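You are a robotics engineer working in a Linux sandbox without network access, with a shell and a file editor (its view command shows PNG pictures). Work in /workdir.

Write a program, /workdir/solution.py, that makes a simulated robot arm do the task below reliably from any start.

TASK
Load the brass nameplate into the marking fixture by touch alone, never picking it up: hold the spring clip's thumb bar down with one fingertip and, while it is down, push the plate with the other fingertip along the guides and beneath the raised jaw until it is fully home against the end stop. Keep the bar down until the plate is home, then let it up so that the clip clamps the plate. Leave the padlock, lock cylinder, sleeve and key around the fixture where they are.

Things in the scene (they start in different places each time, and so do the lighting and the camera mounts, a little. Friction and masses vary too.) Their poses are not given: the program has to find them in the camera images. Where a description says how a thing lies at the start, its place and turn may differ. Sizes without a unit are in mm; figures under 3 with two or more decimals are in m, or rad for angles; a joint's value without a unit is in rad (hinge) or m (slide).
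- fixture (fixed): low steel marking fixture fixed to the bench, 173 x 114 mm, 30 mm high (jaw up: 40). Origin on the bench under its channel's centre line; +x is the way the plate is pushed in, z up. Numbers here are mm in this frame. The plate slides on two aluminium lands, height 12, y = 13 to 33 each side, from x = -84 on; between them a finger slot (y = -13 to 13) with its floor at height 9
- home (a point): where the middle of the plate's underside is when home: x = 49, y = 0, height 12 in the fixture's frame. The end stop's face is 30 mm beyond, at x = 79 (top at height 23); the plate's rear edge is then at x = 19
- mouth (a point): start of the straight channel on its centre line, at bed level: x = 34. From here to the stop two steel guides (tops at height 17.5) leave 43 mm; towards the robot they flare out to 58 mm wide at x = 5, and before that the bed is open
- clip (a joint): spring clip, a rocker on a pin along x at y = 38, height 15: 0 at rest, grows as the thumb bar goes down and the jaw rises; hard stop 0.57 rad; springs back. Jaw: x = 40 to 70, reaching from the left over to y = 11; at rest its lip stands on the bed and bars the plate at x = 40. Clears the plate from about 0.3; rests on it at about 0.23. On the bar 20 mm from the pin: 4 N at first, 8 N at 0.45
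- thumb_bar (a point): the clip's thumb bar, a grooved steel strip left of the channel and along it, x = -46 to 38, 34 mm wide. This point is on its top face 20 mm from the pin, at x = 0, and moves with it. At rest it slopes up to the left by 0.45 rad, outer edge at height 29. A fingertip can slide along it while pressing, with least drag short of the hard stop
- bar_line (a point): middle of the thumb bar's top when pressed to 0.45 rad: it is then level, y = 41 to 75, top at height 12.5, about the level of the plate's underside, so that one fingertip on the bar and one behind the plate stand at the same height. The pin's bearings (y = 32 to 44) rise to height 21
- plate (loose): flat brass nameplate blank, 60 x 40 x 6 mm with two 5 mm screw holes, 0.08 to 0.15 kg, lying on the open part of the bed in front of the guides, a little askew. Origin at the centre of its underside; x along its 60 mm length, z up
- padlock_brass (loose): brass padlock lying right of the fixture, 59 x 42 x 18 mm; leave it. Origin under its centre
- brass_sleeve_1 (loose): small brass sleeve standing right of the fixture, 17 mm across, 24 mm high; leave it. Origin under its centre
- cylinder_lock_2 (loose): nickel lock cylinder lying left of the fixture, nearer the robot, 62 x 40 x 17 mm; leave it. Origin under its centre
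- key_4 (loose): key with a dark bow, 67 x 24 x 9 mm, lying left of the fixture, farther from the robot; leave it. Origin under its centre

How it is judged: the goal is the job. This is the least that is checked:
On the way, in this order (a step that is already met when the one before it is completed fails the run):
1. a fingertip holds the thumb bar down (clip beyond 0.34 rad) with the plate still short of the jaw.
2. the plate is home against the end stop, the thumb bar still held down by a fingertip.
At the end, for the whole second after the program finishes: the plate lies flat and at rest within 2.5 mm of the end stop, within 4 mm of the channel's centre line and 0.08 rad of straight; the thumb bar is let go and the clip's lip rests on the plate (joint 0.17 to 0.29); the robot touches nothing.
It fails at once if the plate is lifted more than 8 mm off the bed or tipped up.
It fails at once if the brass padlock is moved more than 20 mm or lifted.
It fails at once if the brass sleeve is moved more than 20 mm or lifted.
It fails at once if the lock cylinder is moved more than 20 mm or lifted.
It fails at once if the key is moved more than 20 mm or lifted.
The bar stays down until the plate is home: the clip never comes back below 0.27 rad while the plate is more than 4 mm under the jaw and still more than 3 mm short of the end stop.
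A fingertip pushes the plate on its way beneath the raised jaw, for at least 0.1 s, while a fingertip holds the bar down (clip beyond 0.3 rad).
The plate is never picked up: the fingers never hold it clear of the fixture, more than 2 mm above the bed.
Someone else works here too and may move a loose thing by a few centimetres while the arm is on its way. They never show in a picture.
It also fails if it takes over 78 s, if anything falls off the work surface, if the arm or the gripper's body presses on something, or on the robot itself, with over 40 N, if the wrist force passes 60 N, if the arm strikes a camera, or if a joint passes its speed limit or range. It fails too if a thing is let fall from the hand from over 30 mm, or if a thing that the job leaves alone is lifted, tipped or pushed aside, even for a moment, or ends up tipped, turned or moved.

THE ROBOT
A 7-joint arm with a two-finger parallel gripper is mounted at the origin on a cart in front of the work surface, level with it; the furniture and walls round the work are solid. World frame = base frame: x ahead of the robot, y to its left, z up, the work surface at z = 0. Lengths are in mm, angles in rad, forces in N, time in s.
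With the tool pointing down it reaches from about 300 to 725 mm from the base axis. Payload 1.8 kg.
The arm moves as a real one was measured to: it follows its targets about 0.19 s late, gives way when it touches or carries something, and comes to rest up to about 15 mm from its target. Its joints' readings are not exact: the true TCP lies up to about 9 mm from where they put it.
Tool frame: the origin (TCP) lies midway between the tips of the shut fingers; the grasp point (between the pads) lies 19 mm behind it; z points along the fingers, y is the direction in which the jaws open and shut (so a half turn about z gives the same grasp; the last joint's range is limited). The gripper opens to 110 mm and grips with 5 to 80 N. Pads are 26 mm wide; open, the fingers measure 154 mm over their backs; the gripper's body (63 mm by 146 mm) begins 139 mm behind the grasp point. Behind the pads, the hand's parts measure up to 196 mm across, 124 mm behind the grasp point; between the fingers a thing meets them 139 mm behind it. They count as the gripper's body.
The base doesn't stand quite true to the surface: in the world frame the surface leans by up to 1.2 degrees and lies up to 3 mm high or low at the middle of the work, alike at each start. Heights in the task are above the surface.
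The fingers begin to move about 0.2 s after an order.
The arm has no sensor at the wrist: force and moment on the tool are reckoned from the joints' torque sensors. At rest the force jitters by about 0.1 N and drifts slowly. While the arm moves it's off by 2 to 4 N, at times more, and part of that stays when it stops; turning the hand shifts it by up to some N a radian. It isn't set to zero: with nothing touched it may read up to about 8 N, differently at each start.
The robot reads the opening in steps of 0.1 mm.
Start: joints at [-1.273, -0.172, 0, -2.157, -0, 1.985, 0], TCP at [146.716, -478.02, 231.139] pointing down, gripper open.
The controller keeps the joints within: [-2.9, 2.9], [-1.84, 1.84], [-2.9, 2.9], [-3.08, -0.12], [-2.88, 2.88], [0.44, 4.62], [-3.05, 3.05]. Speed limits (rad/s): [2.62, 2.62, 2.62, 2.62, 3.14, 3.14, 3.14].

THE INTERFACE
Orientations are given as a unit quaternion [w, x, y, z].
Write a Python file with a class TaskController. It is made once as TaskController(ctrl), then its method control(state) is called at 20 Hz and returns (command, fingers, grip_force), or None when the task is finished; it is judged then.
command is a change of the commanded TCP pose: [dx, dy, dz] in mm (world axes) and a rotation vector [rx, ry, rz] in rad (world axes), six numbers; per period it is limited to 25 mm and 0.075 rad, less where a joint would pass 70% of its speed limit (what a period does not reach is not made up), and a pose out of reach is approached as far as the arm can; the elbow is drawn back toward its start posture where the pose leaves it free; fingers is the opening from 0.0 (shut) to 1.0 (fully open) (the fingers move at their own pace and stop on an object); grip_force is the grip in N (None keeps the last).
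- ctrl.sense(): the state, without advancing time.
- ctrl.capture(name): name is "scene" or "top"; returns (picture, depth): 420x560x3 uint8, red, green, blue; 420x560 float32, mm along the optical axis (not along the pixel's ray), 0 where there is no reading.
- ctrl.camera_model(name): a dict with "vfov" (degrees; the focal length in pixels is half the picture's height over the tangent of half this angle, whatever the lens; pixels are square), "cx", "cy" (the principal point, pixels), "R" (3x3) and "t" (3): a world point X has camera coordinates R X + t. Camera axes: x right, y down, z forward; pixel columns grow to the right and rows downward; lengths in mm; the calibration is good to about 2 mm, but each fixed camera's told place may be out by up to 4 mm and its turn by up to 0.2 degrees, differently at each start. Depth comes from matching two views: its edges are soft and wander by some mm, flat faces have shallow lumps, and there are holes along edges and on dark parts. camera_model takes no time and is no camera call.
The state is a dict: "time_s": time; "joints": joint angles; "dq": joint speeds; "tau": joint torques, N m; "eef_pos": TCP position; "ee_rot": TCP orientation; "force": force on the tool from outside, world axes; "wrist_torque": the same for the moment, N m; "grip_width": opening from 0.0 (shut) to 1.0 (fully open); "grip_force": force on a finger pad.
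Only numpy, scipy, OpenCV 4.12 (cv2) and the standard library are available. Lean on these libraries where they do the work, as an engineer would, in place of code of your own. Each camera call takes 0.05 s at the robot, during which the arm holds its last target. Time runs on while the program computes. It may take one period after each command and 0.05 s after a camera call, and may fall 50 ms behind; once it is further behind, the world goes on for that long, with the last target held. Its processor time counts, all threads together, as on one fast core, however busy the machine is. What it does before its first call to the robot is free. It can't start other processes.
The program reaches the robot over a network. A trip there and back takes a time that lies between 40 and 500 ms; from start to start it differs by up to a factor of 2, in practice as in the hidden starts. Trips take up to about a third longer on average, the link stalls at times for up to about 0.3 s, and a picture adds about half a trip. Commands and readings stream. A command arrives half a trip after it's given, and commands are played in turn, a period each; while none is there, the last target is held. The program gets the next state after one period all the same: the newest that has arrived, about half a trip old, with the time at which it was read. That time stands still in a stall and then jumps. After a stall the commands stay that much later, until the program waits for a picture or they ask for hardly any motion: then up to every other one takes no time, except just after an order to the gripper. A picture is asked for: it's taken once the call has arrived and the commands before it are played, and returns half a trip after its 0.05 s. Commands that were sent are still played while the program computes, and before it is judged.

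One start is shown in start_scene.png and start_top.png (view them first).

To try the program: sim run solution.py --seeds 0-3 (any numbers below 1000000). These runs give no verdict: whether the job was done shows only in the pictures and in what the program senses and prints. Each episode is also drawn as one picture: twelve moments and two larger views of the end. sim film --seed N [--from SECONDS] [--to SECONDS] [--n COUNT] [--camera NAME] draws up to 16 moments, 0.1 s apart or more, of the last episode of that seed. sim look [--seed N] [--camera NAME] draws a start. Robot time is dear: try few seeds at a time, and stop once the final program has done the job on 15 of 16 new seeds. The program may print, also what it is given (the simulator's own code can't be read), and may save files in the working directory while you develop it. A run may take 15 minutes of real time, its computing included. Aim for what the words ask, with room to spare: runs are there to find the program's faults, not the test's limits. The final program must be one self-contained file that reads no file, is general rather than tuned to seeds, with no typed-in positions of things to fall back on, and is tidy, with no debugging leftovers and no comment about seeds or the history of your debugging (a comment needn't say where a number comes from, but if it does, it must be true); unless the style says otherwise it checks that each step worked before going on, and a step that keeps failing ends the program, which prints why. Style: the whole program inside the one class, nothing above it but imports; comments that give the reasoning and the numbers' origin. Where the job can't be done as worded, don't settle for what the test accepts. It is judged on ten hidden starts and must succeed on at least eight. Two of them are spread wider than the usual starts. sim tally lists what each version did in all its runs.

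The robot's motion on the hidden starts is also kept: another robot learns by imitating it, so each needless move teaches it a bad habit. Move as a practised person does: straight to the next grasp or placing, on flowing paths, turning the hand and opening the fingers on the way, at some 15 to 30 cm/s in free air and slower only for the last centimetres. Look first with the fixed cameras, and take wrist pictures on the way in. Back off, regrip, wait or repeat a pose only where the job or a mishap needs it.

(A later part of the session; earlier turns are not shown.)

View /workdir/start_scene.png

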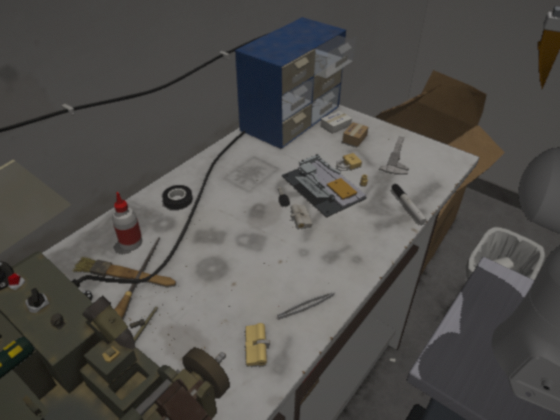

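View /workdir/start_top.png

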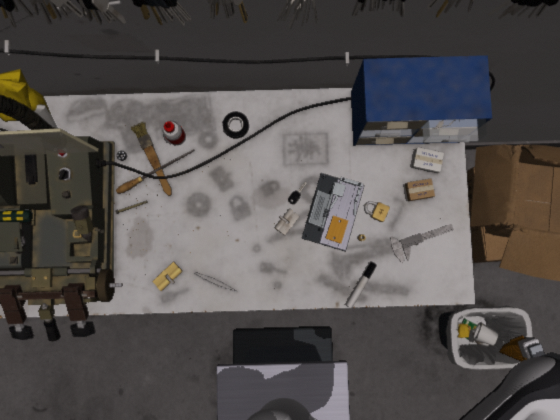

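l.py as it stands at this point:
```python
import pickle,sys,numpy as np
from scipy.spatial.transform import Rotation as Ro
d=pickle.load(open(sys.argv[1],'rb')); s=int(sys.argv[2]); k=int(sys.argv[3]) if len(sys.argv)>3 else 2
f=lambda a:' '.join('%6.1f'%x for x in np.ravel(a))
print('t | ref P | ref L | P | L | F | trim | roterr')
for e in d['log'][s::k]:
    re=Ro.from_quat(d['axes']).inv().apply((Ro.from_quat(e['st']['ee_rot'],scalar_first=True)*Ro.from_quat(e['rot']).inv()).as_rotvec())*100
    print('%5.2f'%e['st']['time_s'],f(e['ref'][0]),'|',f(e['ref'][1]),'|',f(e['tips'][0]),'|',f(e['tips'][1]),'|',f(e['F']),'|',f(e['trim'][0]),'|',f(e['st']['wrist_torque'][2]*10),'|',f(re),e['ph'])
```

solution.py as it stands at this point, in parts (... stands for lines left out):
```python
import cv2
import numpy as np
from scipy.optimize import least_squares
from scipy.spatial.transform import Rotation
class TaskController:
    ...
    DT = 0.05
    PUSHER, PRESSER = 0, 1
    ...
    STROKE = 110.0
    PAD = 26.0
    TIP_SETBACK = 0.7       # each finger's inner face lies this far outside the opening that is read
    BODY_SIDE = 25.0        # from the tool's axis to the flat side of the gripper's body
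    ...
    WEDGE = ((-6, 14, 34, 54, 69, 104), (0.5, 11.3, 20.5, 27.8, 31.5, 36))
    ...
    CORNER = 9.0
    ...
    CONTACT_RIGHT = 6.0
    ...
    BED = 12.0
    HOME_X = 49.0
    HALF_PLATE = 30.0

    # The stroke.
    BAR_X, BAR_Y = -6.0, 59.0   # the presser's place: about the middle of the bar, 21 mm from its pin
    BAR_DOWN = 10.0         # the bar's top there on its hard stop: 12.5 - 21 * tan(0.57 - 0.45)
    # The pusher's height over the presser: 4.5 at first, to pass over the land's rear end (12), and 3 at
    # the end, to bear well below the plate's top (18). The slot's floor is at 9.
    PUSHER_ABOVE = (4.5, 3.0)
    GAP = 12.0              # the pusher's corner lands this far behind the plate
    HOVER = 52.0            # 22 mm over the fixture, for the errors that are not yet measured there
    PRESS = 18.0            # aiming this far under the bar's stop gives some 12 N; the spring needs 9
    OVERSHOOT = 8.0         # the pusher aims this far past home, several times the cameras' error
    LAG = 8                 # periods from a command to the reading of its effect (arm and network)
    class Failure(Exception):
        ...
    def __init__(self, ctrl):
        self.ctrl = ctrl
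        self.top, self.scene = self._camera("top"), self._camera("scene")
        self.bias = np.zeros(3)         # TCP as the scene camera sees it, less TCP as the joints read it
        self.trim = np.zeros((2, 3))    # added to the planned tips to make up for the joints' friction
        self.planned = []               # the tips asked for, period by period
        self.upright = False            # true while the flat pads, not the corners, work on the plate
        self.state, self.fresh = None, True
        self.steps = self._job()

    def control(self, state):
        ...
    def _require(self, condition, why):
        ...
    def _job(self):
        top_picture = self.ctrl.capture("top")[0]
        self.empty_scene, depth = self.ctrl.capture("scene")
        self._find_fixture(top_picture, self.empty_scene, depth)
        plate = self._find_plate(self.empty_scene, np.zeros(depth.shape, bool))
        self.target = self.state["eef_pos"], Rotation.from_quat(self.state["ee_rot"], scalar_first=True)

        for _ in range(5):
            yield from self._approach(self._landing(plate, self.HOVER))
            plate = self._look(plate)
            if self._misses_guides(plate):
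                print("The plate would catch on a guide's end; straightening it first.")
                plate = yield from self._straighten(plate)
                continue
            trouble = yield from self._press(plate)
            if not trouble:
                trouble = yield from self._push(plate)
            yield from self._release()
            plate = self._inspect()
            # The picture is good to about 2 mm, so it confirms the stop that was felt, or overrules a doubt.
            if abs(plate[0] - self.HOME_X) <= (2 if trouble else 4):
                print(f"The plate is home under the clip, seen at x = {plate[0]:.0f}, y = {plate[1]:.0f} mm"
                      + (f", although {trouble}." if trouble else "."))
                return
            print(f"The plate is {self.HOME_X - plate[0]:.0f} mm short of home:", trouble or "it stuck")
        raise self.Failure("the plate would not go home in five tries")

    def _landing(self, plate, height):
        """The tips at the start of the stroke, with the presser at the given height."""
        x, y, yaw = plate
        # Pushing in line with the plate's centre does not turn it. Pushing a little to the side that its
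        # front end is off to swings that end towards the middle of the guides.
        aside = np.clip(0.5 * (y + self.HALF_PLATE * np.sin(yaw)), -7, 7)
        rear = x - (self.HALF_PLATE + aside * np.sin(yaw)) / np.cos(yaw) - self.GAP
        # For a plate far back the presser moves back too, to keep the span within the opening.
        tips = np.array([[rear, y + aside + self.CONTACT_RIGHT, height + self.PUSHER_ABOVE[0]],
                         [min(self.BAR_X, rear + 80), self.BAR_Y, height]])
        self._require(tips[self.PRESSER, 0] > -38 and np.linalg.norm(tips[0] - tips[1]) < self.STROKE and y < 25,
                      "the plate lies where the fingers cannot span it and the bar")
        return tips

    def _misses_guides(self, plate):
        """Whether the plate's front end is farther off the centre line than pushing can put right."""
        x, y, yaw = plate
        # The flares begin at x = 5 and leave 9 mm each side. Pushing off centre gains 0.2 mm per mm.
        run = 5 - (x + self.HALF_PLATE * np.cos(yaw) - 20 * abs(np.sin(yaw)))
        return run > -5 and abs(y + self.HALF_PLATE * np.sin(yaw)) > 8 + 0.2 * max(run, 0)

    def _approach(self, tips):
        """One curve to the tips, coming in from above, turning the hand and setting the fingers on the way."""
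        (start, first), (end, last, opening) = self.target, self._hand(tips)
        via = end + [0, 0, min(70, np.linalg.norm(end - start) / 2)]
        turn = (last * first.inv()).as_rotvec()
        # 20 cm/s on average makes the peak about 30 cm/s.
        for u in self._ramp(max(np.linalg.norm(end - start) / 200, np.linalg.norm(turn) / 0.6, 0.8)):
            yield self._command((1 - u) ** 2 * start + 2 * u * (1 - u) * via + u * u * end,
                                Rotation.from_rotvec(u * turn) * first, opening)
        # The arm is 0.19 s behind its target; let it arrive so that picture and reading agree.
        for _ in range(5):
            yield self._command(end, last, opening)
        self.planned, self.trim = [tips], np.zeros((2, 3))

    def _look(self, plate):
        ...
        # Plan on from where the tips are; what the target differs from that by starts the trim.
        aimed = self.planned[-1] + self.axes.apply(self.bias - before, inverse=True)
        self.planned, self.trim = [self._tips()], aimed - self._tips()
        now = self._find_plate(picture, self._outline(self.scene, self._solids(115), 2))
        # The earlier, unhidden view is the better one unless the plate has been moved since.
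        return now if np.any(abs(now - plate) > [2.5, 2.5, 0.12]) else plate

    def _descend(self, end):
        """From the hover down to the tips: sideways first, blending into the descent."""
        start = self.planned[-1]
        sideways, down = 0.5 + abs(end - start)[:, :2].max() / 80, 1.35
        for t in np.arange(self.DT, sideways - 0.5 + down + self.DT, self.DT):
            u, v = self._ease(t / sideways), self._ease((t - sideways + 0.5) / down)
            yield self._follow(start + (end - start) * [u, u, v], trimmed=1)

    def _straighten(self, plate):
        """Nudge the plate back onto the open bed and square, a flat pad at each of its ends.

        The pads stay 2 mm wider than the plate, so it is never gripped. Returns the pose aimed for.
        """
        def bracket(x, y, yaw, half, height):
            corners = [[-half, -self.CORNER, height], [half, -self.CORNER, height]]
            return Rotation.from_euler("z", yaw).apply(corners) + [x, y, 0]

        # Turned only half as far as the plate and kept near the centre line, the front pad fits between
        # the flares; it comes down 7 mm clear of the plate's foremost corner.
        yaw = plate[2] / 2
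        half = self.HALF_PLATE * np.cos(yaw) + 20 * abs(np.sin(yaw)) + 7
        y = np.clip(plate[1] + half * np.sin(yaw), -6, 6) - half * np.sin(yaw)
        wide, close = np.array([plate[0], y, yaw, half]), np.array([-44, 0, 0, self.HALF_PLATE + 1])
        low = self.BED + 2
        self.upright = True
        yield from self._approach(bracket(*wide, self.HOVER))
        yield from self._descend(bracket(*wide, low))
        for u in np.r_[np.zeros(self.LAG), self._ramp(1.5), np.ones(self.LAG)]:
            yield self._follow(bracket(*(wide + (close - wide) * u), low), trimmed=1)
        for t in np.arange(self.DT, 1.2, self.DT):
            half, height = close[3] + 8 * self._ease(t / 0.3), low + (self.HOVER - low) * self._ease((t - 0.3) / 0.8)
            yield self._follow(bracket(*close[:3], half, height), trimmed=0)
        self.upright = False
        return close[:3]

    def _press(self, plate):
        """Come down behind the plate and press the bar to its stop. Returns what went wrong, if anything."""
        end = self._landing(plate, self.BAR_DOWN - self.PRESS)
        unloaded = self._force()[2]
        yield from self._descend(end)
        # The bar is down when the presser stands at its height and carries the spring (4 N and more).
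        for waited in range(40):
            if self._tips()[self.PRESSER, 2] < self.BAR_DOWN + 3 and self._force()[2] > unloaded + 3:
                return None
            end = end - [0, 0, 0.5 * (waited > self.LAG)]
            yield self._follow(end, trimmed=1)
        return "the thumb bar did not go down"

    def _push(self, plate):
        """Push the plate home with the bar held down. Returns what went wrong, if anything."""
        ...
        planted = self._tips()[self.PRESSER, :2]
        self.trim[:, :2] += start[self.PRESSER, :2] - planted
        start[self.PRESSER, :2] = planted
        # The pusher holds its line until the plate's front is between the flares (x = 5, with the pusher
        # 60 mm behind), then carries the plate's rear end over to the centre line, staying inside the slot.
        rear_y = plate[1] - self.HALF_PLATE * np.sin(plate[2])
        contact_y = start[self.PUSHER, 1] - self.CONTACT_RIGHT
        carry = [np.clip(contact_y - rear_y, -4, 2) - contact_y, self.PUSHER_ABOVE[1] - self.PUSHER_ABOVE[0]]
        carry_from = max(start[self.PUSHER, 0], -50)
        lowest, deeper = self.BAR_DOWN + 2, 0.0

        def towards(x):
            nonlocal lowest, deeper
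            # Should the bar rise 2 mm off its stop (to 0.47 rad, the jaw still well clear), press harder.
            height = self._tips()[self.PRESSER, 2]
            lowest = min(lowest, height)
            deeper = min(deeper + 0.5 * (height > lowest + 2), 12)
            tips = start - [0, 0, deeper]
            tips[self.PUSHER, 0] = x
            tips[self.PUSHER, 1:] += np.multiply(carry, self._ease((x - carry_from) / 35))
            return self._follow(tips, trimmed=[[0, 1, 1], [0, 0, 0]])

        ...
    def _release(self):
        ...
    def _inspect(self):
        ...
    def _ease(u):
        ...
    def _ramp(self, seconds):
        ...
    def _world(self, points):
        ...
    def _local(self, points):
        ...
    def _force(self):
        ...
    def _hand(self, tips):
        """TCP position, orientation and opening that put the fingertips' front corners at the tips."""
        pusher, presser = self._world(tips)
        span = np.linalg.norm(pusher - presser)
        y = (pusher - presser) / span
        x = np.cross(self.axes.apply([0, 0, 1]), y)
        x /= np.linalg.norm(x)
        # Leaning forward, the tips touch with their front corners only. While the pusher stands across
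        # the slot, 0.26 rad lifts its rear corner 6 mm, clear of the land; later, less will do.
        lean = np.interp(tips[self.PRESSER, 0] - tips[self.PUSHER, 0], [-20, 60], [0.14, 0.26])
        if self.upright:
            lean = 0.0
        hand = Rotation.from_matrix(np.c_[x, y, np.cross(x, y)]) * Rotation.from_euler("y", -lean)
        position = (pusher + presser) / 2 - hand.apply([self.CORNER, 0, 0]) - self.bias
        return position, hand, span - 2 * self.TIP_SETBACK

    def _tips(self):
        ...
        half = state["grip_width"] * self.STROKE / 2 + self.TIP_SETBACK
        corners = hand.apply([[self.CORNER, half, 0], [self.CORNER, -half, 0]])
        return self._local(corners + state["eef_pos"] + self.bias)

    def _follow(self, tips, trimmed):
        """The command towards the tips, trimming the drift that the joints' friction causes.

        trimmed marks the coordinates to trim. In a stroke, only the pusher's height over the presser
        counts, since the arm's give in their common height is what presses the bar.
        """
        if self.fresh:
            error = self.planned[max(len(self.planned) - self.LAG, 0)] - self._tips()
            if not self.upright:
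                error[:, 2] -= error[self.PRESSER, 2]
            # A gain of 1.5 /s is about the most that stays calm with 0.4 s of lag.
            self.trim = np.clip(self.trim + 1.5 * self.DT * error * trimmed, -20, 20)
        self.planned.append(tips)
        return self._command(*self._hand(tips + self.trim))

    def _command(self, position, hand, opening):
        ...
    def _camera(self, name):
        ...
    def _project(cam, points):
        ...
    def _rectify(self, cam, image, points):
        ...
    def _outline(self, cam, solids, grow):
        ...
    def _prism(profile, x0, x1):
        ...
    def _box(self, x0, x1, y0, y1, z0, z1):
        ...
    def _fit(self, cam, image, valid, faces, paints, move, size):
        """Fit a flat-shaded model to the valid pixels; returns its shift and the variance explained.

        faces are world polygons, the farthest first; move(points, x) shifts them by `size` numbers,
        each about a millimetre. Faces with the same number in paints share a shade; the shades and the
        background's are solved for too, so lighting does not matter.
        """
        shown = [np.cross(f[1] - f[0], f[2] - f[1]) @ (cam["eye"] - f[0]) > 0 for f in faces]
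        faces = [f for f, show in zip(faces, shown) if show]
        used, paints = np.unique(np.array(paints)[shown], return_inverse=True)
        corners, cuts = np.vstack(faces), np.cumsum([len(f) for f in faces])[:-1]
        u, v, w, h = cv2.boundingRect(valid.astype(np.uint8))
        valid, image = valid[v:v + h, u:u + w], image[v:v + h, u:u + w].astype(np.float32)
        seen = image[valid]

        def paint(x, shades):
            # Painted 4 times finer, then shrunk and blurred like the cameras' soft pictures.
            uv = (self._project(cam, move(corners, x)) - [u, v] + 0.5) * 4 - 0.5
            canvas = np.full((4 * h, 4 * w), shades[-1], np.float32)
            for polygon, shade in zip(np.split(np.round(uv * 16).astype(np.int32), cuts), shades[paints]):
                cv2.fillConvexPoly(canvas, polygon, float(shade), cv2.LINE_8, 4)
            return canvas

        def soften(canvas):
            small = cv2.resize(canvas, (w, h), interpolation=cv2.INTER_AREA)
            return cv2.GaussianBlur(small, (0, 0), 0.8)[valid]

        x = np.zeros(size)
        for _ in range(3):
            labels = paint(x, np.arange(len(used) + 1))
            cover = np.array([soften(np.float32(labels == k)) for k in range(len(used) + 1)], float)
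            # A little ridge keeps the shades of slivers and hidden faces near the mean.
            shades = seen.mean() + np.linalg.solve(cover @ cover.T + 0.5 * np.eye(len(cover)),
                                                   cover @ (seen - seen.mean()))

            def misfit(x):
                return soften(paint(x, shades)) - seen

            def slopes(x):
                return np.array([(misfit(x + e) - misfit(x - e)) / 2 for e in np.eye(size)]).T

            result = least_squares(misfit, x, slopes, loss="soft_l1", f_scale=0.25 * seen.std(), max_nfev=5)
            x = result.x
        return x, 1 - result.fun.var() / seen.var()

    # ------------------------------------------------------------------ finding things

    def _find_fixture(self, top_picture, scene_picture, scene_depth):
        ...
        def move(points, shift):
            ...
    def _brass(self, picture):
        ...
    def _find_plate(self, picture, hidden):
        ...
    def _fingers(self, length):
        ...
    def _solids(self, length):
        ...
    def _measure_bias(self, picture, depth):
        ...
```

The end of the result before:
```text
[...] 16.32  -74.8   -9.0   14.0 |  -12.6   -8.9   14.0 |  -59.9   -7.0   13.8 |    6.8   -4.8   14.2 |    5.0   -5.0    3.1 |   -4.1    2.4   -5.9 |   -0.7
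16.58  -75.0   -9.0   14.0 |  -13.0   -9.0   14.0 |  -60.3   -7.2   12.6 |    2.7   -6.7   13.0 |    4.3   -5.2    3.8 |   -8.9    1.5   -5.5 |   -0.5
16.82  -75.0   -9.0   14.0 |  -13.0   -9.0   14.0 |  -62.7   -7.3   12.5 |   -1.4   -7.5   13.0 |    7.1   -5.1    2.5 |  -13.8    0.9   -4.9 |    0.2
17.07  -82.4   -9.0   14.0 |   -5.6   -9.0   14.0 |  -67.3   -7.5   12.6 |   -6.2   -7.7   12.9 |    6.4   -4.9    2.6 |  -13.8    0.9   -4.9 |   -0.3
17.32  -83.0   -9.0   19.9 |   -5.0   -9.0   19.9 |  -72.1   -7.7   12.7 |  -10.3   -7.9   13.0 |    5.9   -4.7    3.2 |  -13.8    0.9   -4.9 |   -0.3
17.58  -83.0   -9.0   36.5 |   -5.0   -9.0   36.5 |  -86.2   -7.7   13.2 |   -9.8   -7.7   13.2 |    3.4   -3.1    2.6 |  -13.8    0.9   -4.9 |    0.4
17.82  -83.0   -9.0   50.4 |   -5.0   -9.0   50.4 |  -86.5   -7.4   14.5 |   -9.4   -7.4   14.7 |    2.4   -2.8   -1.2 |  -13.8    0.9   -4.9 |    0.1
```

```bash
cd /workdir; python3 - <<'E'
s=open('solution.py').read()
def between(a,b,new):
    global s
    i=s.index(a); j=s.index(b,i); s=s[:i]+new+s[j:]
between("        y = np.clip(plate[1] + half","        self.upright = True",'''        front_y = plate[1] + self.HALF_PLATE * np.sin(plate[2])
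        pad_y = np.clip(front_y, -6, 6)
        # The plate's front end goes sideways with the pad that pushes it, so the pad moves over by as much.
        wide = np.array([plate[0], pad_y - half * np.sin(yaw), yaw, half])
        close = np.array([-44, pad_y - front_y, 0, self.HALF_PLATE + 1])
        low = self.BED + 3.5
''')
s=s.replace("return close[:3]","return np.array([close[0], 0, 0])")
open('solution.py','w').write(s)
E
cat solution.py wrap.txt f1.txt > dev1.py; sed 's/s.CONTACT_RIGHT = -1.0/s.CONTACT_RIGHT = 13.0/' dev1.py > dev2.py
sim run dev1.py --seeds 7; sim run dev2.py --seeds 10;  python3 l.py data/r42568.pkl 0 5 | grep -E "_straighten" | cut -c1-150 | head -24 | tail -16
```

```text
seed 7: ran (40.06 s, 0.27 s of it while the program computed)
  peaks (forces smoothed over 0.04 s; joint_speed as a share of its limit): {'wrist_N': 17.46, 'joint_speed': 0.37}
  printed:
    0.00 plate [-41.   3.   0.]
    5.07 bias [-3.25  0.09 -4.6 ] fixture [529.77 108.37  -3.56] -0.19
    5.07 plate [-43.     2.     0.07]
    10.68 plate [-22.     7.     0.21]
    The plate is 71 mm short of home: the plate jammed on its way
    12.12 bias [-2.15  0.27 -2.69] fixture [529.77 108.37  -3.56] -0.19
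    12.12 plate [-22.     6.     0.24]
    The plate would catch on a guide's end; straightening it first.
    19.66 bias [-3.55 -1.96 -3.55] fixture [529.77 108.37  -3.56] -0.19
    19.66 plate [-44.  10.   0.]
    25.58 plate [-12.     8.    -0.07]
    The plate is 61 mm short of home: the plate jammed on its way
    26.95 bias [-3.05  0.04 -4.82] fixture [529.77 108.37  -3.56] -0.19
    26.95 plate [-13.     7.    -0.07]
    32.13 plate [-13.     9.    -0.14]
    The plate is 62 mm short of home: the plate jammed on its way
    33.55 bias [-3.1   0.19 -4.82] fixture [529.77 108.37  -3.56] -0.19
    33.55 plate [-13.    8.   -0.1]
    38.68 plate [-13.    10.    -0.17]
    The plate is 62 mm short of home: the plate jammed on its way
    Stopped: the plate would not go home in five tries
    data/r42568.pkl
seed 7 drawn, picture: /workdir/pics/film_29_7.png
1 run
seed 10: ran (42.28 s, 0.19 s of it while the program computed)
  peaks (forces smoothed over 0.04 s; joint_speed as a share of its limit): {'wrist_N': 22.65, 'joint_speed': 0.34}
  printed:
    0.00 plate [-39.  -4.   0.]
    4.09 bias [-1.61  3.76 -0.2 ] fixture [ 504.73 -108.65   -1.33] -0.26
    4.09 plate [-40.    -4.     0.07]
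    10.30 plate [-13.    -1.    -0.59]
    The plate is 62 mm short of home: the plate jammed on its way
    11.92 bias [-1.7   3.31  0.95] fixture [ 504.73 -108.65   -1.33] -0.26
    11.92 plate [-14.     0.    -0.59]
    The plate would catch on a guide's end; straightening it first.
    20.57 bias [-2.3   3.33  0.82] fixture [ 504.73 -108.65   -1.33] -0.26
    20.57 plate [-50.   8.   0.]
    26.73 plate [-12.     9.    -0.14]
    The plate is 61 mm short of home: the plate jammed on its way
    28.38 bias [-1.8   3.44  0.99] fixture [ 504.73 -108.65   -1.33] -0.26
    28.38 plate [-12.   9.   0.]
    33.73 plate [-7.   11.   -0.31]
    The plate is 56 mm short of home: the plate jammed on its way
    35.11 bias [-2.3   3.34  0.52] fixture [ 504.73 -108.65   -1.33] -0.26
    35.11 plate [-7. 11.  0.]
    40.88 plate [52.   12.   -0.03]
    The plate is home under the clip, seen at x = 52, y = 12 mm.
    data/r68356.pkl
seed 10 drawn, picture: /workdir/pics/film_30_10.png
1 run
14.07  -59.8  -11.1   25.0 |   17.7   -3.0   25.0 |  -58.5  -10.8   41.1 |   19.0   -3.2   40.8 |    3.0   -2.6   -0.2 |   -1.4   -4.1    2.2 |    0.1
14.32  -59.8  -11.1   17.7 |   17.7   -3.0   17.7 |  -61.0  -12.7   34.5 |   16.6   -5.1   34.7 |    1.6   -4.3    1.8 |   -1.3   -3.8    1.4 |   -1.0
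14.58  -59.8  -11.1   15.5 |   17.7   -3.0   15.5 |  -63.0  -14.1   27.5 |   14.5   -6.4   28.1 |    1.4   -4.4    0.1 |   -0.3   -2.9   -0.6 |   -1.2
14.82  -59.8  -11.1   15.5 |   17.7   -3.0   15.5 |  -62.9  -14.4   20.7 |   14.7   -6.8   21.3 |    2.1   -5.6    2.5 |    0.9   -1.7   -2.7 |   -1.4
15.08  -60.2  -11.2   15.5 |   16.8   -3.3   15.5 |  -61.8  -14.2   19.0 |   15.6   -6.6   19.7 |    2.6   -4.6    2.3 |    1.8   -0.5   -4.2 |   -1.1
15.32  -62.5  -11.9   15.5 |   12.3   -5.4   15.5 |  -61.5  -14.1   18.2 |   16.0   -6.4   19.0 |    2.7   -4.9    2.6 |    2.4    0.4   -5.1 |   -1.1
15.57  -65.9  -13.0   15.5 |    5.4   -8.5   15.5 |  -62.0  -14.0   15.1 |   14.7   -6.4   15.5 |    1.9   -3.9    3.1 |    2.9    1.5   -5.4 |   -1.3
15.83  -69.7  -14.2   15.5 |   -2.2  -11.8   15.5 |  -60.9  -13.4   14.8 |   13.3   -7.0   15.2 |    1.1   -4.2    2.8 |    2.5    2.1   -5.2 |   -1.0
16.05  -72.9  -15.4   15.5 |   -8.7  -14.5   15.5 |  -60.5  -12.7   14.2 |   10.5   -8.0   14.5 |    2.1   -5.2    4.0 |    0.4    2.1   -4.8 |   -0.4
16.32  -74.8  -16.2   15.5 |  -12.6  -16.1   15.5 |  -60.5  -11.8   13.4 |    6.2   -9.1   13.6 |    4.2   -3.5    3.8 |   -3.0    1.3   -4.1 |    1.3
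16.58  -75.0  -16.2   15.5 |  -13.0  -16.2   15.5 |  -61.4   -9.2   12.8 |    1.6   -8.3   13.2 |    3.6   -2.0    2.5 |   -7.5   -0.4   -3.3 |   -1.3
16.82  -75.0  -16.2   15.5 |  -13.0  -16.2   15.5 |  -64.7   -8.9   12.7 |   -3.4   -8.9   13.3 |    6.3   -1.4    0.2 |  -11.8   -3.2   -2.2 |    0.3
17.07  -82.4  -16.2   15.5 |   -5.6  -16.2   15.5 |  -68.6   -9.3   12.8 |   -7.6   -9.4   13.4 |    6.3   -0.3   -0.9 |  -11.8   -3.2   -2.2 |   -0.1
17.32  -83.0  -16.2   21.2 |   -5.0  -16.2   21.2 |  -70.8   -9.7   13.0 |   -8.8   -9.8   13.7 |    6.0    0.2   -0.6 |  -11.8   -3.2   -2.2 |   -0.1
17.58  -83.0  -16.2   37.2 |   -5.0  -16.2   37.2 |  -83.4   -9.8   13.0 |   -7.0   -9.6   13.7 |    2.9    0.8    0.4 |  -11.8   -3.2   -2.2 |    1.4
17.82  -83.0  -16.2   50.4 |   -5.0  -16.2   50.4 |  -84.9  -11.2   16.9 |   -7.9  -11.1   17.6 |    1.8   -2.6   -1.8 |  -11.8   -3.2   -2.2 |   -0.2
```

```bash
cd /workdir; python3 - <<'E'
s=open('solution.py').read()
def between(a,b,new):
    global s
    i=s.index(a); j=s.index(b,i); s=s[:i]+new+s[j:]
def rep(a,b):
    global s
    assert a in s,a
    s=s.replace(a,b)
between("    def _descend(","        # The bar is down when",'''    def _press(self, plate):
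        """Come down behind the plate and press the bar to its stop. Returns what went wrong, if anything."""
        start, end = self.planned[-1], self._landing(plate, self.BAR_DOWN - self.PRESS)
        unloaded = self._force()[2]
        # Sideways first, blending into the descent; a plate that was moved only lengthens that part.
        sideways, down = 0.5 + abs(end - start)[:, :2].max() / 80, 1.35
        for t in np.arange(self.DT, sideways - 0.5 + down + self.DT, self.DT):
            u, v = self._ease(t / sideways), self._ease((t - sideways + 0.5) / down)
            yield self._follow(start + (end - start) * [u, u, v], trimmed=1)
''')
between("    def _misses_guides","    def _approach","")
rep("""        if self.upright:
            lean = 0.0
""","")
rep("""            if not self.upright:
                error[:, 2] -=""","""            error[:, 2] -=""")
rep("In a stroke, only the pusher's height over the presser\n        counts, since","Of the heights, only the pusher's over the presser\n        counts, since")
between("        self.upright = False ","        self.state, self.fresh","")
between("        for _ in range(5):\n            yield from self._approach","    def _landing",'''        for _ in range(3):
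            yield from self._approach(self._landing(plate, self.HOVER))
            plate = self._look(plate)
            trouble = yield from self._press(plate)
            if not trouble:
                trouble = yield from self._push(plate)
            yield from self._release()
            plate = x, y, yaw = self._inspect()
            # The picture is good to about 2 mm: it confirms the stop that was felt, or settles a doubt.
            if abs(x - self.HOME_X) <= (2 if trouble else 4) and abs(y) <= 4 and abs(yaw) < 0.12:
                print(f"The plate is home under the clip, seen at x = {x:.0f}, y = {y:.0f} mm"
                      + (f", although {trouble}." if trouble else "."))
                return
            print(f"The plate is at x = {x:.0f}, y = {y:.0f} mm, not home:", trouble or "it stuck")
            # The flares leave the front end 9 mm each side; 7 mm off centre, an edge drops into the slot.
            self._require(abs(y + self.HALF_PLATE * np.sin(yaw)) < 10 and abs(y) <= 7,
                          "the plate is caught on a guide or in the slot, and more pushing would force it")
        raise self.Failure("the plate would not go home in three strokes")

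''')
between("    # The pusher's height over the presser: 4.5","    GAP =","""    PUSHER_ABOVE = 3.0      # over the presser: clear of the slot's floor (9), well under the plate's top (18)
""")
between("        # For a plate far back","        self._require(tips[self.PRESSER, 0]","""        line = y + aside + self.CONTACT_RIGHT
        # The pusher starts a little higher the more of its edge has to pass over the left land.
        above = self.PUSHER_ABOVE + np.interp(line, [2, 12], [1, 3])
        # For a plate far back the presser moves back too, to keep the span within the opening.
        tips = np.array([[rear, line, height + above], [min(self.BAR_X, rear + 80), self.BAR_Y, height]])
""")
rep("""        carry = [np.clip(contact_y - rear_y, -4, 2) - contact_y, self.PUSHER_ABOVE[1] - self.PUSHER_ABOVE[0]]
""","""        carry = np.array([np.clip(contact_y - rear_y, -4, 2) - contact_y,
                          start[self.PRESSER, 2] + self.PUSHER_ABOVE - start[self.PUSHER, 2]])
""")
rep("np.multiply(carry, self._ease((x - carry_from) / 35))","carry * self._ease((x - carry_from) / 35)")
open('solution.py','w').write(s)
E
cat solution.py; awk 'length>120' solution.py
```

```text
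import cv2
import numpy as np
from scipy.optimize import least_squares
from scipy.spatial.transform import Rotation


class TaskController:
    """Loads the nameplate in one stroke: the left fingertip on the thumb bar, the right one pushing.

    A fingertip dragged along the bar sticks and slips, so the presser stays planted, and the pusher
    swings past it in a straight line as the hand turns and the opening changes. Motion is planned as
    `tips`, a 2 x 3 array of the two fingertips' front corners (pusher, presser) in the fixture's frame.
    Millimetres, radians, newtons and seconds throughout.
    """

    DT = 0.05
    PUSHER, PRESSER = 0, 1

    # The gripper. Stroke and pad width are the task's; the shapes were measured in scene pictures.
    STROKE = 110.0
    PAD = 26.0
    TIP_SETBACK = 0.7       # each finger's inner face lies this far outside the opening that is read
    BODY_SIDE = 25.0        # from the tool's axis to the flat side of the gripper's body
    # A finger's outline is a wedge that runs out 6 mm past the TCP: (heights above the TCP), (thicknesses).
    WEDGE = ((-6, 14, 34, 54, 69, 104), (0.5, 11.3, 20.5, 27.8, 31.5, 36))
    # Under load a tip acts as if its front corner lay this far ahead of its middle (felt at the end stop).
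    CORNER = 9.0
    # The turned, leaning finger meets the plate this far right of that corner (seen from how plates turn).
    CONTACT_RIGHT = 6.0

    # The fixture and the plate, from the task.
    BED = 12.0
    HOME_X = 49.0
    HALF_PLATE = 30.0

    # The stroke.
    BAR_X, BAR_Y = -6.0, 59.0   # the presser's place: about the middle of the bar, 21 mm from its pin
    BAR_DOWN = 10.0         # the bar's top there on its hard stop: 12.5 - 21 * tan(0.57 - 0.45)
    PUSHER_ABOVE = 3.0      # over the presser: clear of the slot's floor (9), well under the plate's top (18)
    GAP = 12.0              # the pusher's corner lands this far behind the plate
    HOVER = 52.0            # 22 mm over the fixture, for the errors that are not yet measured there
    PRESS = 18.0            # aiming this far under the bar's stop gives some 12 N; the spring needs 9
    OVERSHOOT = 8.0         # the pusher aims this far past home, several times the cameras' error
    LAG = 8                 # periods from a command to the reading of its effect (arm and network)

    class Failure(Exception):
        """A step that did not work, with the reason."""

    def __init__(self, ctrl):
        self.ctrl = ctrl
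        self.top, self.scene = self._camera("top"), self._camera("scene")
        self.bias = np.zeros(3)         # TCP as the scene camera sees it, less TCP as the joints read it
        self.trim = np.zeros((2, 3))    # added to the planned tips to make up for the joints' friction
        self.planned = []               # the tips asked for, period by period
        self.state, self.fresh = None, True
        self.steps = self._job()

    def control(self, state):
        # While the link stalls, the same reading comes again; it must not be acted on twice.
        self.fresh = self.state is None or state["time_s"] > self.state["time_s"]
        self.state = state
        try:
            return next(self.steps, None)
        except self.Failure as why:
            print("Stopped:", why)
            return None

    def _require(self, condition, why):
        if not condition:
            raise self.Failure(why)

    # ------------------------------------------------------------------ the job

    def _job(self):
        top_picture = self.ctrl.capture("top")[0]
        self.empty_scene, depth = self.ctrl.capture("scene")
        self._find_fixture(top_picture, self.empty_scene, depth)
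        plate = self._find_plate(self.empty_scene, np.zeros(depth.shape, bool))
        self.target = self.state["eef_pos"], Rotation.from_quat(self.state["ee_rot"], scalar_first=True)

        for _ in range(3):
            yield from self._approach(self._landing(plate, self.HOVER))
            plate = self._look(plate)
            trouble = yield from self._press(plate)
            if not trouble:
                trouble = yield from self._push(plate)
            yield from self._release()
            plate = x, y, yaw = self._inspect()
            # The picture is good to about 2 mm: it confirms the stop that was felt, or settles a doubt.
            if abs(x - self.HOME_X) <= (2 if trouble else 4) and abs(y) <= 4 and abs(yaw) < 0.12:
                print(f"The plate is home under the clip, seen at x = {x:.0f}, y = {y:.0f} mm"
                      + (f", although {trouble}." if trouble else "."))
                return
            print(f"The plate is at x = {x:.0f}, y = {y:.0f} mm, not home:", trouble or "it stuck")
            # The flares leave the front end 9 mm each side; 7 mm off centre, an edge drops into the slot.
            self._require(abs(y + self.HALF_PLATE * np.sin(yaw)) < 10 and abs(y) <= 7,
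                          "the plate is caught on a guide or in the slot, and more pushing would force it")
        raise self.Failure("the plate would not go home in three strokes")

    def _landing(self, plate, height):
        """The tips at the start of the stroke, with the presser at the given height."""
        x, y, yaw = plate
        # Pushing in line with the plate's centre does not turn it. Pushing a little to the side that its
        # front end is off to swings that end towards the middle of the guides.
        aside = np.clip(0.5 * (y + self.HALF_PLATE * np.sin(yaw)), -7, 7)
        rear = x - (self.HALF_PLATE + aside * np.sin(yaw)) / np.cos(yaw) - self.GAP
        line = y + aside + self.CONTACT_RIGHT
        # The pusher starts a little higher the more of its edge has to pass over the left land.
        above = self.PUSHER_ABOVE + np.interp(line, [2, 12], [1, 3])
        # For a plate far back the presser moves back too, to keep the span within the opening.
        tips = np.array([[rear, line, height + above], [min(self.BAR_X, rear + 80), self.BAR_Y, height]])
        self._require(tips[self.PRESSER, 0] > -38 and np.linalg.norm(tips[0] - tips[1]) < self.STROKE and y < 25,
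                      "the plate lies where the fingers cannot span it and the bar")
        return tips

    def _approach(self, tips):
        """One curve to the tips, coming in from above, turning the hand and setting the fingers on the way."""
        (start, first), (end, last, opening) = self.target, self._hand(tips)
        via = end + [0, 0, min(70, np.linalg.norm(end - start) / 2)]
        turn = (last * first.inv()).as_rotvec()
        # 20 cm/s on average makes the peak about 30 cm/s.
        for u in self._ramp(max(np.linalg.norm(end - start) / 200, np.linalg.norm(turn) / 0.6, 0.8)):
            yield self._command((1 - u) ** 2 * start + 2 * u * (1 - u) * via + u * u * end,
                                Rotation.from_rotvec(u * turn) * first, opening)
        # The arm is 0.19 s behind its target; let it arrive so that picture and reading agree.
        for _ in range(5):
            yield self._command(end, last, opening)
        self.planned, self.trim = [tips], np.zeros((2, 3))

    def _look(self, plate):
        """One picture from just above the fixture: where the fingers truly are, and where the plate is now."""
        picture, depth = self.ctrl.capture("scene")
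        self.state = self.ctrl.sense()
        before = self.bias
        self._measure_bias(picture, depth)
        # Plan on from where the tips are; what the target differs from that by starts the trim.
        aimed = self.planned[-1] + self.axes.apply(self.bias - before, inverse=True)
        self.planned, self.trim = [self._tips()], aimed - self._tips()
        now = self._find_plate(picture, self._outline(self.scene, self._solids(115), 2))
        # The earlier, unhidden view is the better one unless the plate has been moved since.
        return now if np.any(abs(now - plate) > [2.5, 2.5, 0.12]) else plate

    def _press(self, plate):
        """Come down behind the plate and press the bar to its stop. Returns what went wrong, if anything."""
        start, end = self.planned[-1], self._landing(plate, self.BAR_DOWN - self.PRESS)
        unloaded = self._force()[2]
        # Sideways first, blending into the descent; a plate that was moved only lengthens that part.
        sideways, down = 0.5 + abs(end - start)[:, :2].max() / 80, 1.35
        for t in np.arange(self.DT, sideways - 0.5 + down + self.DT, self.DT):
            u, v = self._ease(t / sideways), self._ease((t - sideways + 0.5) / down)
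            yield self._follow(start + (end - start) * [u, u, v], trimmed=1)
        # The bar is down when the presser stands at its height and carries the spring (4 N and more).
        for waited in range(40):
            if self._tips()[self.PRESSER, 2] < self.BAR_DOWN + 3 and self._force()[2] > unloaded + 3:
                return None
            end = end - [0, 0, 0.5 * (waited > self.LAG)]
            yield self._follow(end, trimmed=1)
        return "the thumb bar did not go down"

    def _push(self, plate):
        """Push the plate home with the bar held down. Returns what went wrong, if anything."""
        start = self.planned[-1].copy()
        home = self.HOME_X - self.HALF_PLATE
        # Friction holds the presser where it landed, so the pusher is planned from there. The landing
        # error goes into both tips' trim: it then only leans on the bar, and does not misplace the pusher.
        planted = self._tips()[self.PRESSER, :2]
        self.trim[:, :2] += start[self.PRESSER, :2] - planted
        start[self.PRESSER, :2] = planted
        # The pusher holds its line until the plate's front is between the flares (x = 5, with the pusher
        # 60 mm behind), then carries the plate's rear end over to the centre line, staying inside the slot.
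        rear_y = plate[1] - self.HALF_PLATE * np.sin(plate[2])
        contact_y = start[self.PUSHER, 1] - self.CONTACT_RIGHT
        carry = np.array([np.clip(contact_y - rear_y, -4, 2) - contact_y,
                          start[self.PRESSER, 2] + self.PUSHER_ABOVE - start[self.PUSHER, 2]])
        carry_from = max(start[self.PUSHER, 0], -50)
        lowest, deeper = self.BAR_DOWN + 2, 0.0

        def towards(x):
            nonlocal lowest, deeper
            # Should the bar rise 2 mm off its stop (to 0.47 rad, the jaw still well clear), press harder.
            height = self._tips()[self.PRESSER, 2]
            lowest = min(lowest, height)
            deeper = min(deeper + 0.5 * (height > lowest + 2), 12)
            tips = start - [0, 0, deeper]
            tips[self.PUSHER, 0] = x
            tips[self.PUSHER, 1:] += carry * self._ease((x - carry_from) / 35)
            return self._follow(tips, trimmed=[[0, 1, 1], [0, 0, 0]])

        x = start[self.PUSHER, 0]
        for _ in range(2):
            # At 40 mm/s on average the plate cannot coast ahead of the finger by more than a millimetre.
            first, last = x, home + self.OVERSHOOT
            for u in self._ramp(max((last - first) / 40, 0.8)):
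                x = first + (last - first) * u
                yield towards(x)
                # If the pusher is blocked early, the turning hand forces the presser back along the bar.
                pusher, presser = self._tips()[:, 0]
                if presser < planted[0] - 5 and pusher < home - self.OVERSHOOT:
                    break
            else:
                # The end stop shows as the pusher standing still near home, well behind its plan.
                reached = []
                for _ in range(40):
                    pusher, presser_height = self._tips()[self.PUSHER, 0], self._tips()[self.PRESSER, 2]
                    reached += [pusher] * self.fresh
                    if pusher > last:
                        return "the pusher met no end stop"
                    if len(reached) > 3 and pusher - reached[-4] < 0.5 and pusher > home - self.OVERSHOOT:
                        if self.planned[-self.LAG][self.PUSHER, 0] - pusher > 4:
                            return None if presser_height < self.BAR_DOWN + 5 else "the thumb bar came up"
                        x += 0.5
                    yield towards(x)
            # Jammed: ease off. A plate that is under the jaw (x = 40) gets another push with the bar
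            # still down; one that is short of it needs a look first.
            blocked = self._tips()[self.PUSHER, 0]
            first, x = x, blocked - 4
            for u in self._ramp(0.6):
                yield towards(first + (x - first) * u)
            if blocked + 2 * self.HALF_PLATE < 36:
                break
        return "the plate jammed on its way"

    def _release(self):
        """One curve back and up: the pusher leaves the plate before it rises, so it cannot drag it up."""
        start = self.planned[-1]
        # Dropping the trim too keeps the hand from springing forward when it comes free.
        back = (self._tips() - start - self.trim - [[8, 0, 0], [0, 0, 0]]) * [1, 0, 0]
        for t in np.arange(self.DT, 1.7, self.DT):
            # To about 115 mm up, where the fingers no longer hide the plate from the scene camera.
            rise = 125 * self._ease((t - 0.2) / 1.45)
            yield self._follow(start + back * self._ease(t / 0.5) + [0, 0, rise], trimmed=0)

    def _inspect(self):
        """Where the plate lies after a stroke, with the jaw over part of it."""
        picture = self.ctrl.capture("scene")[0]
        self.state = self.ctrl.sense()
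        jaw = self._world(np.vstack(self._box(40, 70, 11, 41, 16, 32)))
        return self._find_plate(picture, self._outline(self.scene, [jaw] + self._solids(115), 1))

    # ------------------------------------------------------------------ moving the hand

    @staticmethod
    def _ease(u):
        """0 to 1 with a gentle start and end; the peak rate is 1.5 times the mean."""
        u = np.clip(u, 0, 1)
        return u * u * (3 - 2 * u)

    def _ramp(self, seconds):
        return self._ease(np.linspace(0, 1, int(seconds / self.DT) + 1)[1:])

    def _world(self, points):
        return self.axes.apply(points) + self.origin

    def _local(self, points):
        return self.axes.apply(points - self.origin, inverse=True)

    def _force(self):
        return self.axes.apply(self.state["force"], inverse=True)

    def _hand(self, tips):
        """TCP position, orientation and opening that put the fingertips' front corners at the tips."""
        pusher, presser = self._world(tips)
        span = np.linalg.norm(pusher - presser)
        y = (pusher - presser) / span
        x = np.cross(self.axes.apply([0, 0, 1]), y)
        x /= np.linalg.norm(x)
        # Leaning forward, the tips touch with their front corners only. While the pusher stands across
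        # the slot, 0.26 rad lifts its rear corner 6 mm, clear of the land; later, less will do.
        lean = np.interp(tips[self.PRESSER, 0] - tips[self.PUSHER, 0], [-20, 60], [0.14, 0.26])
< truncated lines 270-275 >
...  """Where the tips are by the latest reading."""
        state = self.state
        hand = Rotation.from_quat(state["ee_rot"], scalar_first=True)
        half = state["grip_width"] * self.STROKE / 2 + self.TIP_SETBACK
        corners = hand.apply([[self.CORNER, half, 0], [self.CORNER, -half, 0]])
        return self._local(corners + state["eef_pos"] + self.bias)

    def _follow(self, tips, trimmed):
        """The command towards the tips, trimming the drift that the joints' friction causes.

        trimmed marks the coordinates to trim. Of the heights, only the pusher's over the presser
        counts, since the arm's give in their common height is what presses the bar.
        """
        if self.fresh:
            error = self.planned[max(len(self.planned) - self.LAG, 0)] - self._tips()
            error[:, 2] -= error[self.PRESSER, 2]
            # A gain of 1.5 /s is about the most that stays calm with 0.4 s of lag.
            self.trim = np.clip(self.trim + 1.5 * self.DT * error * trimmed, -20, 20)
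        self.planned.append(tips)
        return self._command(*self._hand(tips + self.trim))

    def _command(self, position, hand, opening):
        change = np.r_[position - self.target[0], (hand * self.target[1].inv()).as_rotvec()]
        self.target = position, hand
        return change, float(np.clip(opening / self.STROKE, 0, 1)), 40.0

    # ------------------------------------------------------------------ camera geometry

    def _camera(self, name):
        cam = dict(self.ctrl.camera_model(name))
        cam["f"] = 210 / np.tan(np.radians(cam["vfov"]) / 2)
        cam["eye"] = -cam["R"].T @ cam["t"]
        v, u = np.mgrid[:420, :560]
        # Each pixel's ray in world axes, scaled so that eye + depth * ray is the point seen.
        cam["rays"] = np.dstack([(u - cam["cx"]) / cam["f"], (v - cam["cy"]) / cam["f"],
                                 np.ones(u.shape)]) @ cam["R"]
        return cam

    @staticmethod
    def _project(cam, points):
        p = points @ cam["R"].T + cam["t"]
        return p[..., :2] / p[..., 2:] * cam["f"] + [cam["cx"], cam["cy"]]

    def _rectify(self, cam, image, points):
        """The image sampled at a grid of world points."""
        uv = self._project(cam, points).astype(np.float32)
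        return cv2.remap(image.astype(np.float32), uv, None, cv2.INTER_LINEAR)

    def _outline(self, cam, solids, grow):
        """Mask of the pixels that convex solids (arrays of corners) cover, grown by some pixels."""
        mask = np.zeros((420, 560), np.uint8)
        for corners in solids:
            hull = cv2.convexHull(np.round(self._project(cam, corners) * 16).astype(np.int32))
            cv2.fillConvexPoly(mask, hull, 1, cv2.LINE_8, 4)
        return cv2.dilate(mask, np.ones((2 * grow + 1,) * 2)) > 0

    @staticmethod
    def _prism(profile, x0, x1):
        """Faces, wound outwards, of an anticlockwise (y, z) profile drawn out along x."""
        rear, front = (np.c_[np.full(len(profile), x), profile] for x in (x0, x1))
        sides = [np.array([rear[i - 1], rear[i], front[i], front[i - 1]]) for i in range(len(rear))]
        return [front, rear[::-1]] + sides

    def _box(self, x0, x1, y0, y1, z0, z1):
        return self._prism([(y0, z0), (y1, z0), (y1, z1), (y0, z1)], x0, x1)

    def _fit(self, cam, image, valid, faces, paints, move, size):
        """Fit a flat-shaded model to the valid pixels; returns its shift and the variance explained.

        faces are world polygons, the farthest first; move(points, x) shifts them by `size` numbers,
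        each about a millimetre. Faces with the same number in paints share a shade; the shades and the
        background's are solved for too, so lighting does not matter.
        """
        shown = [np.cross(f[1] - f[0], f[2] - f[1]) @ (cam["eye"] - f[0]) > 0 for f in faces]
        faces = [f for f, show in zip(faces, shown) if show]
        used, paints = np.unique(np.array(paints)[shown], return_inverse=True)
        corners, cuts = np.vstack(faces), np.cumsum([len(f) for f in faces])[:-1]
        u, v, w, h = cv2.boundingRect(valid.astype(np.uint8))
        valid, image = valid[v:v + h, u:u + w], image[v:v + h, u:u + w].astype(np.float32)
        seen = image[valid]

        def paint(x, shades):
            # Painted 4 times finer, then shrunk and blurred like the cameras' soft pictures.
            uv = (self._project(cam, move(corners, x)) - [u, v] + 0.5) * 4 - 0.5
            canvas = np.full((4 * h, 4 * w), shades[-1], np.float32)
            for polygon, shade in zip(np.split(np.round(uv * 16).astype(np.int32), cuts), shades[paints]):
                cv2.fillConvexPoly(canvas, polygon, float(shade), cv2.LINE_8, 4)
            return canvas

        def soften(canvas):
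            small = cv2.resize(canvas, (w, h), interpolation=cv2.INTER_AREA)
            return cv2.GaussianBlur(small, (0, 0), 0.8)[valid]

        x = np.zeros(size)
        for _ in range(3):
            labels = paint(x, np.arange(len(used) + 1))
            cover = np.array([soften(np.float32(labels == k)) for k in range(len(used) + 1)], float)
            # A little ridge keeps the shades of slivers and hidden faces near the mean.
            shades = seen.mean() + np.linalg.solve(cover @ cover.T + 0.5 * np.eye(len(cover)),
                                                   cover @ (seen - seen.mean()))

            def misfit(x):
                return soften(paint(x, shades)) - seen

            def slopes(x):
                return np.array([(misfit(x + e) - misfit(x - e)) / 2 for e in np.eye(size)]).T

            result = least_squares(misfit, x, slopes, loss="soft_l1", f_scale=0.25 * seen.std(), max_nfev=5)
            x = result.x
        return x, 1 - result.fun.var() / seen.var()

    # ------------------------------------------------------------------ finding things

    def _find_fixture(self, top_picture, scene_picture, scene_depth):
        """Set the fixture's frame as the scene camera sees it, the camera that later sees the fingers."""
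        # Coarse: its plan (bright bed, dark base to the left, grey bar and jaw) is sought in the
        # top view over the arm's reach, in steps of 3 mm and 3 degrees.
        xs, ys = np.arange(220, 830, 3.0), np.arange(-450, 450, 3.0)
        grid = np.dstack([*np.meshgrid(xs, ys, indexing="ij"), np.full((len(xs), len(ys)), self.BED)])
        plan = self._rectify(self.top, top_picture.max(2), grid)
        a, b = np.mgrid[-42:43, -42:43] * 3.0
        best = (-1,)
        for yaw in np.radians(np.arange(-60, 61, 3)):
            x, y = a * np.cos(yaw) + b * np.sin(yaw), b * np.cos(yaw) - a * np.sin(yaw)
            template = np.ones(x.shape, np.float32)
            template[(abs(x) < 86) & (y > 33) & (y < 79)] = 0
            template[(x > -46) & (x < 38) & (y > 41) & (y < 72)] = 0.5
            template[(x > 40) & (x < 70) & (y > 11) & (y < 41)] = 0.7
            near = np.float32((abs(x) < 96) & (y > -43) & (y < 88))
            scores = cv2.matchTemplate(plan, template, cv2.TM_CCOEFF_NORMED, mask=near)
            _, score, _, (j, i) = cv2.minMaxLoc(np.nan_to_num(scores, posinf=0, neginf=0))
            best = max(best, (score, xs[i + 42], ys[j + 42], yaw))
        score, x, y, yaw = best
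        self._require(score > 0.5, "the fixture is not in the top picture")

        # The bench's height and lean: a plane through the depth round the fixture, clutter trimmed off.
        points = self.scene["eye"] + scene_depth[..., None] * self.scene["rays"] - [x, y, 0]
        bench = (scene_depth > 0) & (np.hypot(points[..., 0], points[..., 1]) < 220)
        flat = np.dstack([points[..., :2], np.ones(bench.shape)])[bench]
        heights, plane = points[bench][:, 2], np.zeros(3)
        for band in (15, 8, 5, 4, 4, 4):
            inside = abs(flat @ plane - heights) < band
            plane = np.linalg.lstsq(flat[inside], heights[inside], rcond=None)[0]
        lean = Rotation.align_vectors([[-plane[0], -plane[1], 1]], [[0, 0, 1]])[0]
        self.origin, self.axes = np.array([x, y, plane[2]]), lean * Rotation.from_euler("z", yaw)
        # The bench is grey, so it gives the colour of the light.
        white = np.median(scene_picture[bench], axis=0)
        self.blue_gain = white[0] / white[2]

        # Fine: base, bed, end stop, guides, rear bearing, jaw and bar. Sizes that the task does not
        # give were read from rectified pictures.
        model = (self._box(-86, 87, -35, 79, 0, 5.5) + self._box(-84, 85, -33, 33, 5.5, 12)
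                 + self._box(79, 87, -28, 28, 12, 23) + self._box(34, 79, -28, -21.5, 12, 17.5)
                 + self._box(34, 79, 21.5, 28, 12, 17.5) + self._box(-55, -47, 32, 44, 5.5, 21)
                 + self._box(40, 70, 11, 41, 21, 25)
                 + self._prism([(43.1, 11.4), (73.7, 26.1), (72.4, 28.8), (41.8, 14.1)], -46, 38))
        # The base is black on every side; with a shade of its own, a side could pass for bench.
        paints = np.maximum(np.arange(len(model)), 5)
        not_brass = cv2.dilate(np.uint8(self._brass(scene_picture) > 0.5), np.ones((3, 3))) == 0

        def move(points, shift):
            turn = Rotation.from_rotvec(self.axes.apply([0, 0, shift[2] / 100]))
            return turn.apply(points - self.origin) + self.origin + self.axes.apply([*shift[:2], 0])

        # Twice over, since the two cameras' told places can disagree by a few pixels.
        for _ in range(2):
            faces = [self._world(face) for face in model]
            valid = self._outline(self.scene, [np.vstack(faces)], 4) & not_brass
            shift, quality = self._fit(self.scene, scene_picture.mean(2), valid, faces, paints, move, 3)
            self.origin = move(self.origin, shift)
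            self.axes = self.axes * Rotation.from_euler("z", shift[2] / 100)
        self._require(quality > 0.5, "the fixture in the scene picture does not match its model")

    def _brass(self, picture):
        """0 to 1 for grey to brass, from a colour ratio that holds in shadow too."""
        red, blue = picture[..., 0].astype(np.float32), picture[..., 2] * np.float32(self.blue_gain)
        return np.clip((red - blue) / (red + blue + 10) / 0.3, 0, 1)

    def _find_plate(self, picture, hidden):
        """The plate's (x, y, yaw) in the fixture's frame, from the scene pixels that are not hidden."""
        xs, ys = np.arange(-135, 110.0), np.arange(-80, 81.0)
        grid = np.dstack([*np.meshgrid(xs, ys, indexing="ij"), np.full((len(xs), len(ys)), self.BED + 6)])
        grid = self._world(grid.reshape(-1, 3)).reshape(grid.shape)
        # Brass speaks for the plate, grey against it, and hidden pixels say nothing.
        votes = self._rectify(self.scene, (2 * self._brass(picture) - 1) * ~hidden, grid)
        # Seen from the side, the plate's 6 mm edges widen its outline towards the camera.
        eye = self._local(self.scene["eye"])
        skirt = 6 * eye[:2] / eye[2]
        best = (-np.inf,)
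        for yaw in np.radians(np.arange(-40, 41, 2)):
            face = Rotation.from_euler("z", yaw).apply([[x, y, 0] for x in (-30, 30) for y in (-20, 20)])[:, :2]
            outline = np.round((np.vstack([face, face + skirt])[:, ::-1] + 45) * 16).astype(np.int32)
            template = cv2.fillConvexPoly(np.zeros((91, 91), np.float32), cv2.convexHull(outline), 1, cv2.LINE_8, 4)
            _, score, _, (j, i) = cv2.minMaxLoc(cv2.matchTemplate(votes, template, cv2.TM_CCORR))
            best = max(best, (score, xs[i + 45], ys[j + 45], yaw))
        # The score is in square millimetres: the whole top face has 2400, under the jaw about half shows.
        self._require(best[0] > 500, "the plate is not to be seen on the fixture")
        return np.array(best[1:])

    def _fingers(self, length):
        """Both fingers' faces up to some length behind the TCP, where the readings and the bias put them."""
        state = self.state
        heights = [h for h in self.WEDGE[0] if h < length] + [length]
        back = [(np.interp(h, *self.WEDGE), -h) for h in heights]
        faces = self._prism(np.array([(0, -length)] + back[::-1] + [(0, -heights[0])]), -self.PAD / 2, self.PAD / 2)
        hand = Rotation.from_quat(state["ee_rot"], scalar_first=True)
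        half = state["grip_width"] * self.STROKE / 2 + self.TIP_SETBACK
        return [[hand.apply((f + [0, half, 0]) * [side, side, 1]) + state["eef_pos"] + self.bias for f in faces]
                for side in (1, -1)]

    def _solids(self, length):
        """The same as two sets of corners."""
        return [np.vstack(faces) for faces in self._fingers(length)]

    def _measure_bias(self, picture, depth):
        """Find the orange fingers, to learn how far they are from where the joint readings put them."""
        cam, state = self.scene, self.state
        ray = state["eef_pos"] - cam["eye"]
        across = np.linalg.svd(ray[None])[2][1:]
        orange = picture[..., 0] - picture[..., 2] * self.blue_gain
        # Brass things behind the fingers would blur their outline, so those pixels are left out.
        usable = cv2.dilate(np.uint8(self._brass(self.empty_scene) > 0.5), np.ones((3, 3))) == 0

        # Whole pixels first: slide the fingers' outline over the picture, 12 pixels (25 mm) each way.
        whole = self._outline(cam, self._solids(104), 0)
        near = self._outline(cam, self._solids(60), 4)
        u, v, w, h = cv2.boundingRect(np.uint8(near))
        votes = np.pad(np.float32((2 * self._brass(picture) - 1) * usable), 12)
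        template = np.float32((2 * whole - 1) * near)[v:v + h, u:u + w]
        spot = cv2.minMaxLoc(cv2.matchTemplate(votes[v:v + h + 24, u:u + w + 24], template, cv2.TM_CCORR))[3]
        self.bias = self.bias + (np.array(spot) - 12) @ cam["R"][:2] * (ray @ cam["R"][2]) / cam["f"]

        # Then fractions of a pixel, across the line of sight.
        near = self._outline(cam, self._solids(50), 3)
        faces = sum(self._fingers(104), [])
        shift, quality = self._fit(cam, orange, near & usable, faces, range(len(faces)),
                                   lambda points, x: points + x @ across, 2)
        self.bias = self.bias + shift @ across

        # Along the line of sight from depth. The slim fingers' depth is smeared with what lies behind
        # them, so the broad flat side of the gripper's body is used: the part of it well inside its edges.
        hand = Rotation.from_quat(state["ee_rot"], scalar_first=True)
        patch = hand.apply([[-self.BODY_SIDE, y, z] for y in (-58, 58) for z in (-168, -205)])
        patch += state["eef_pos"] + self.bias
        pixels = self._outline(cam, [patch], 0) & (depth > 0)
        normal = hand.apply([1, 0, 0])
        gaps = (cam["eye"] + depth[pixels, None] * cam["rays"][pixels] - patch[0]) @ normal
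        gaps = gaps[abs(gaps) < 25]
        self._require(quality > 0.5 and len(gaps) > 100, "the hand is not to be seen in the scene picture")
        self.bias = self.bias + ray * np.median(gaps) / (ray @ normal)
```

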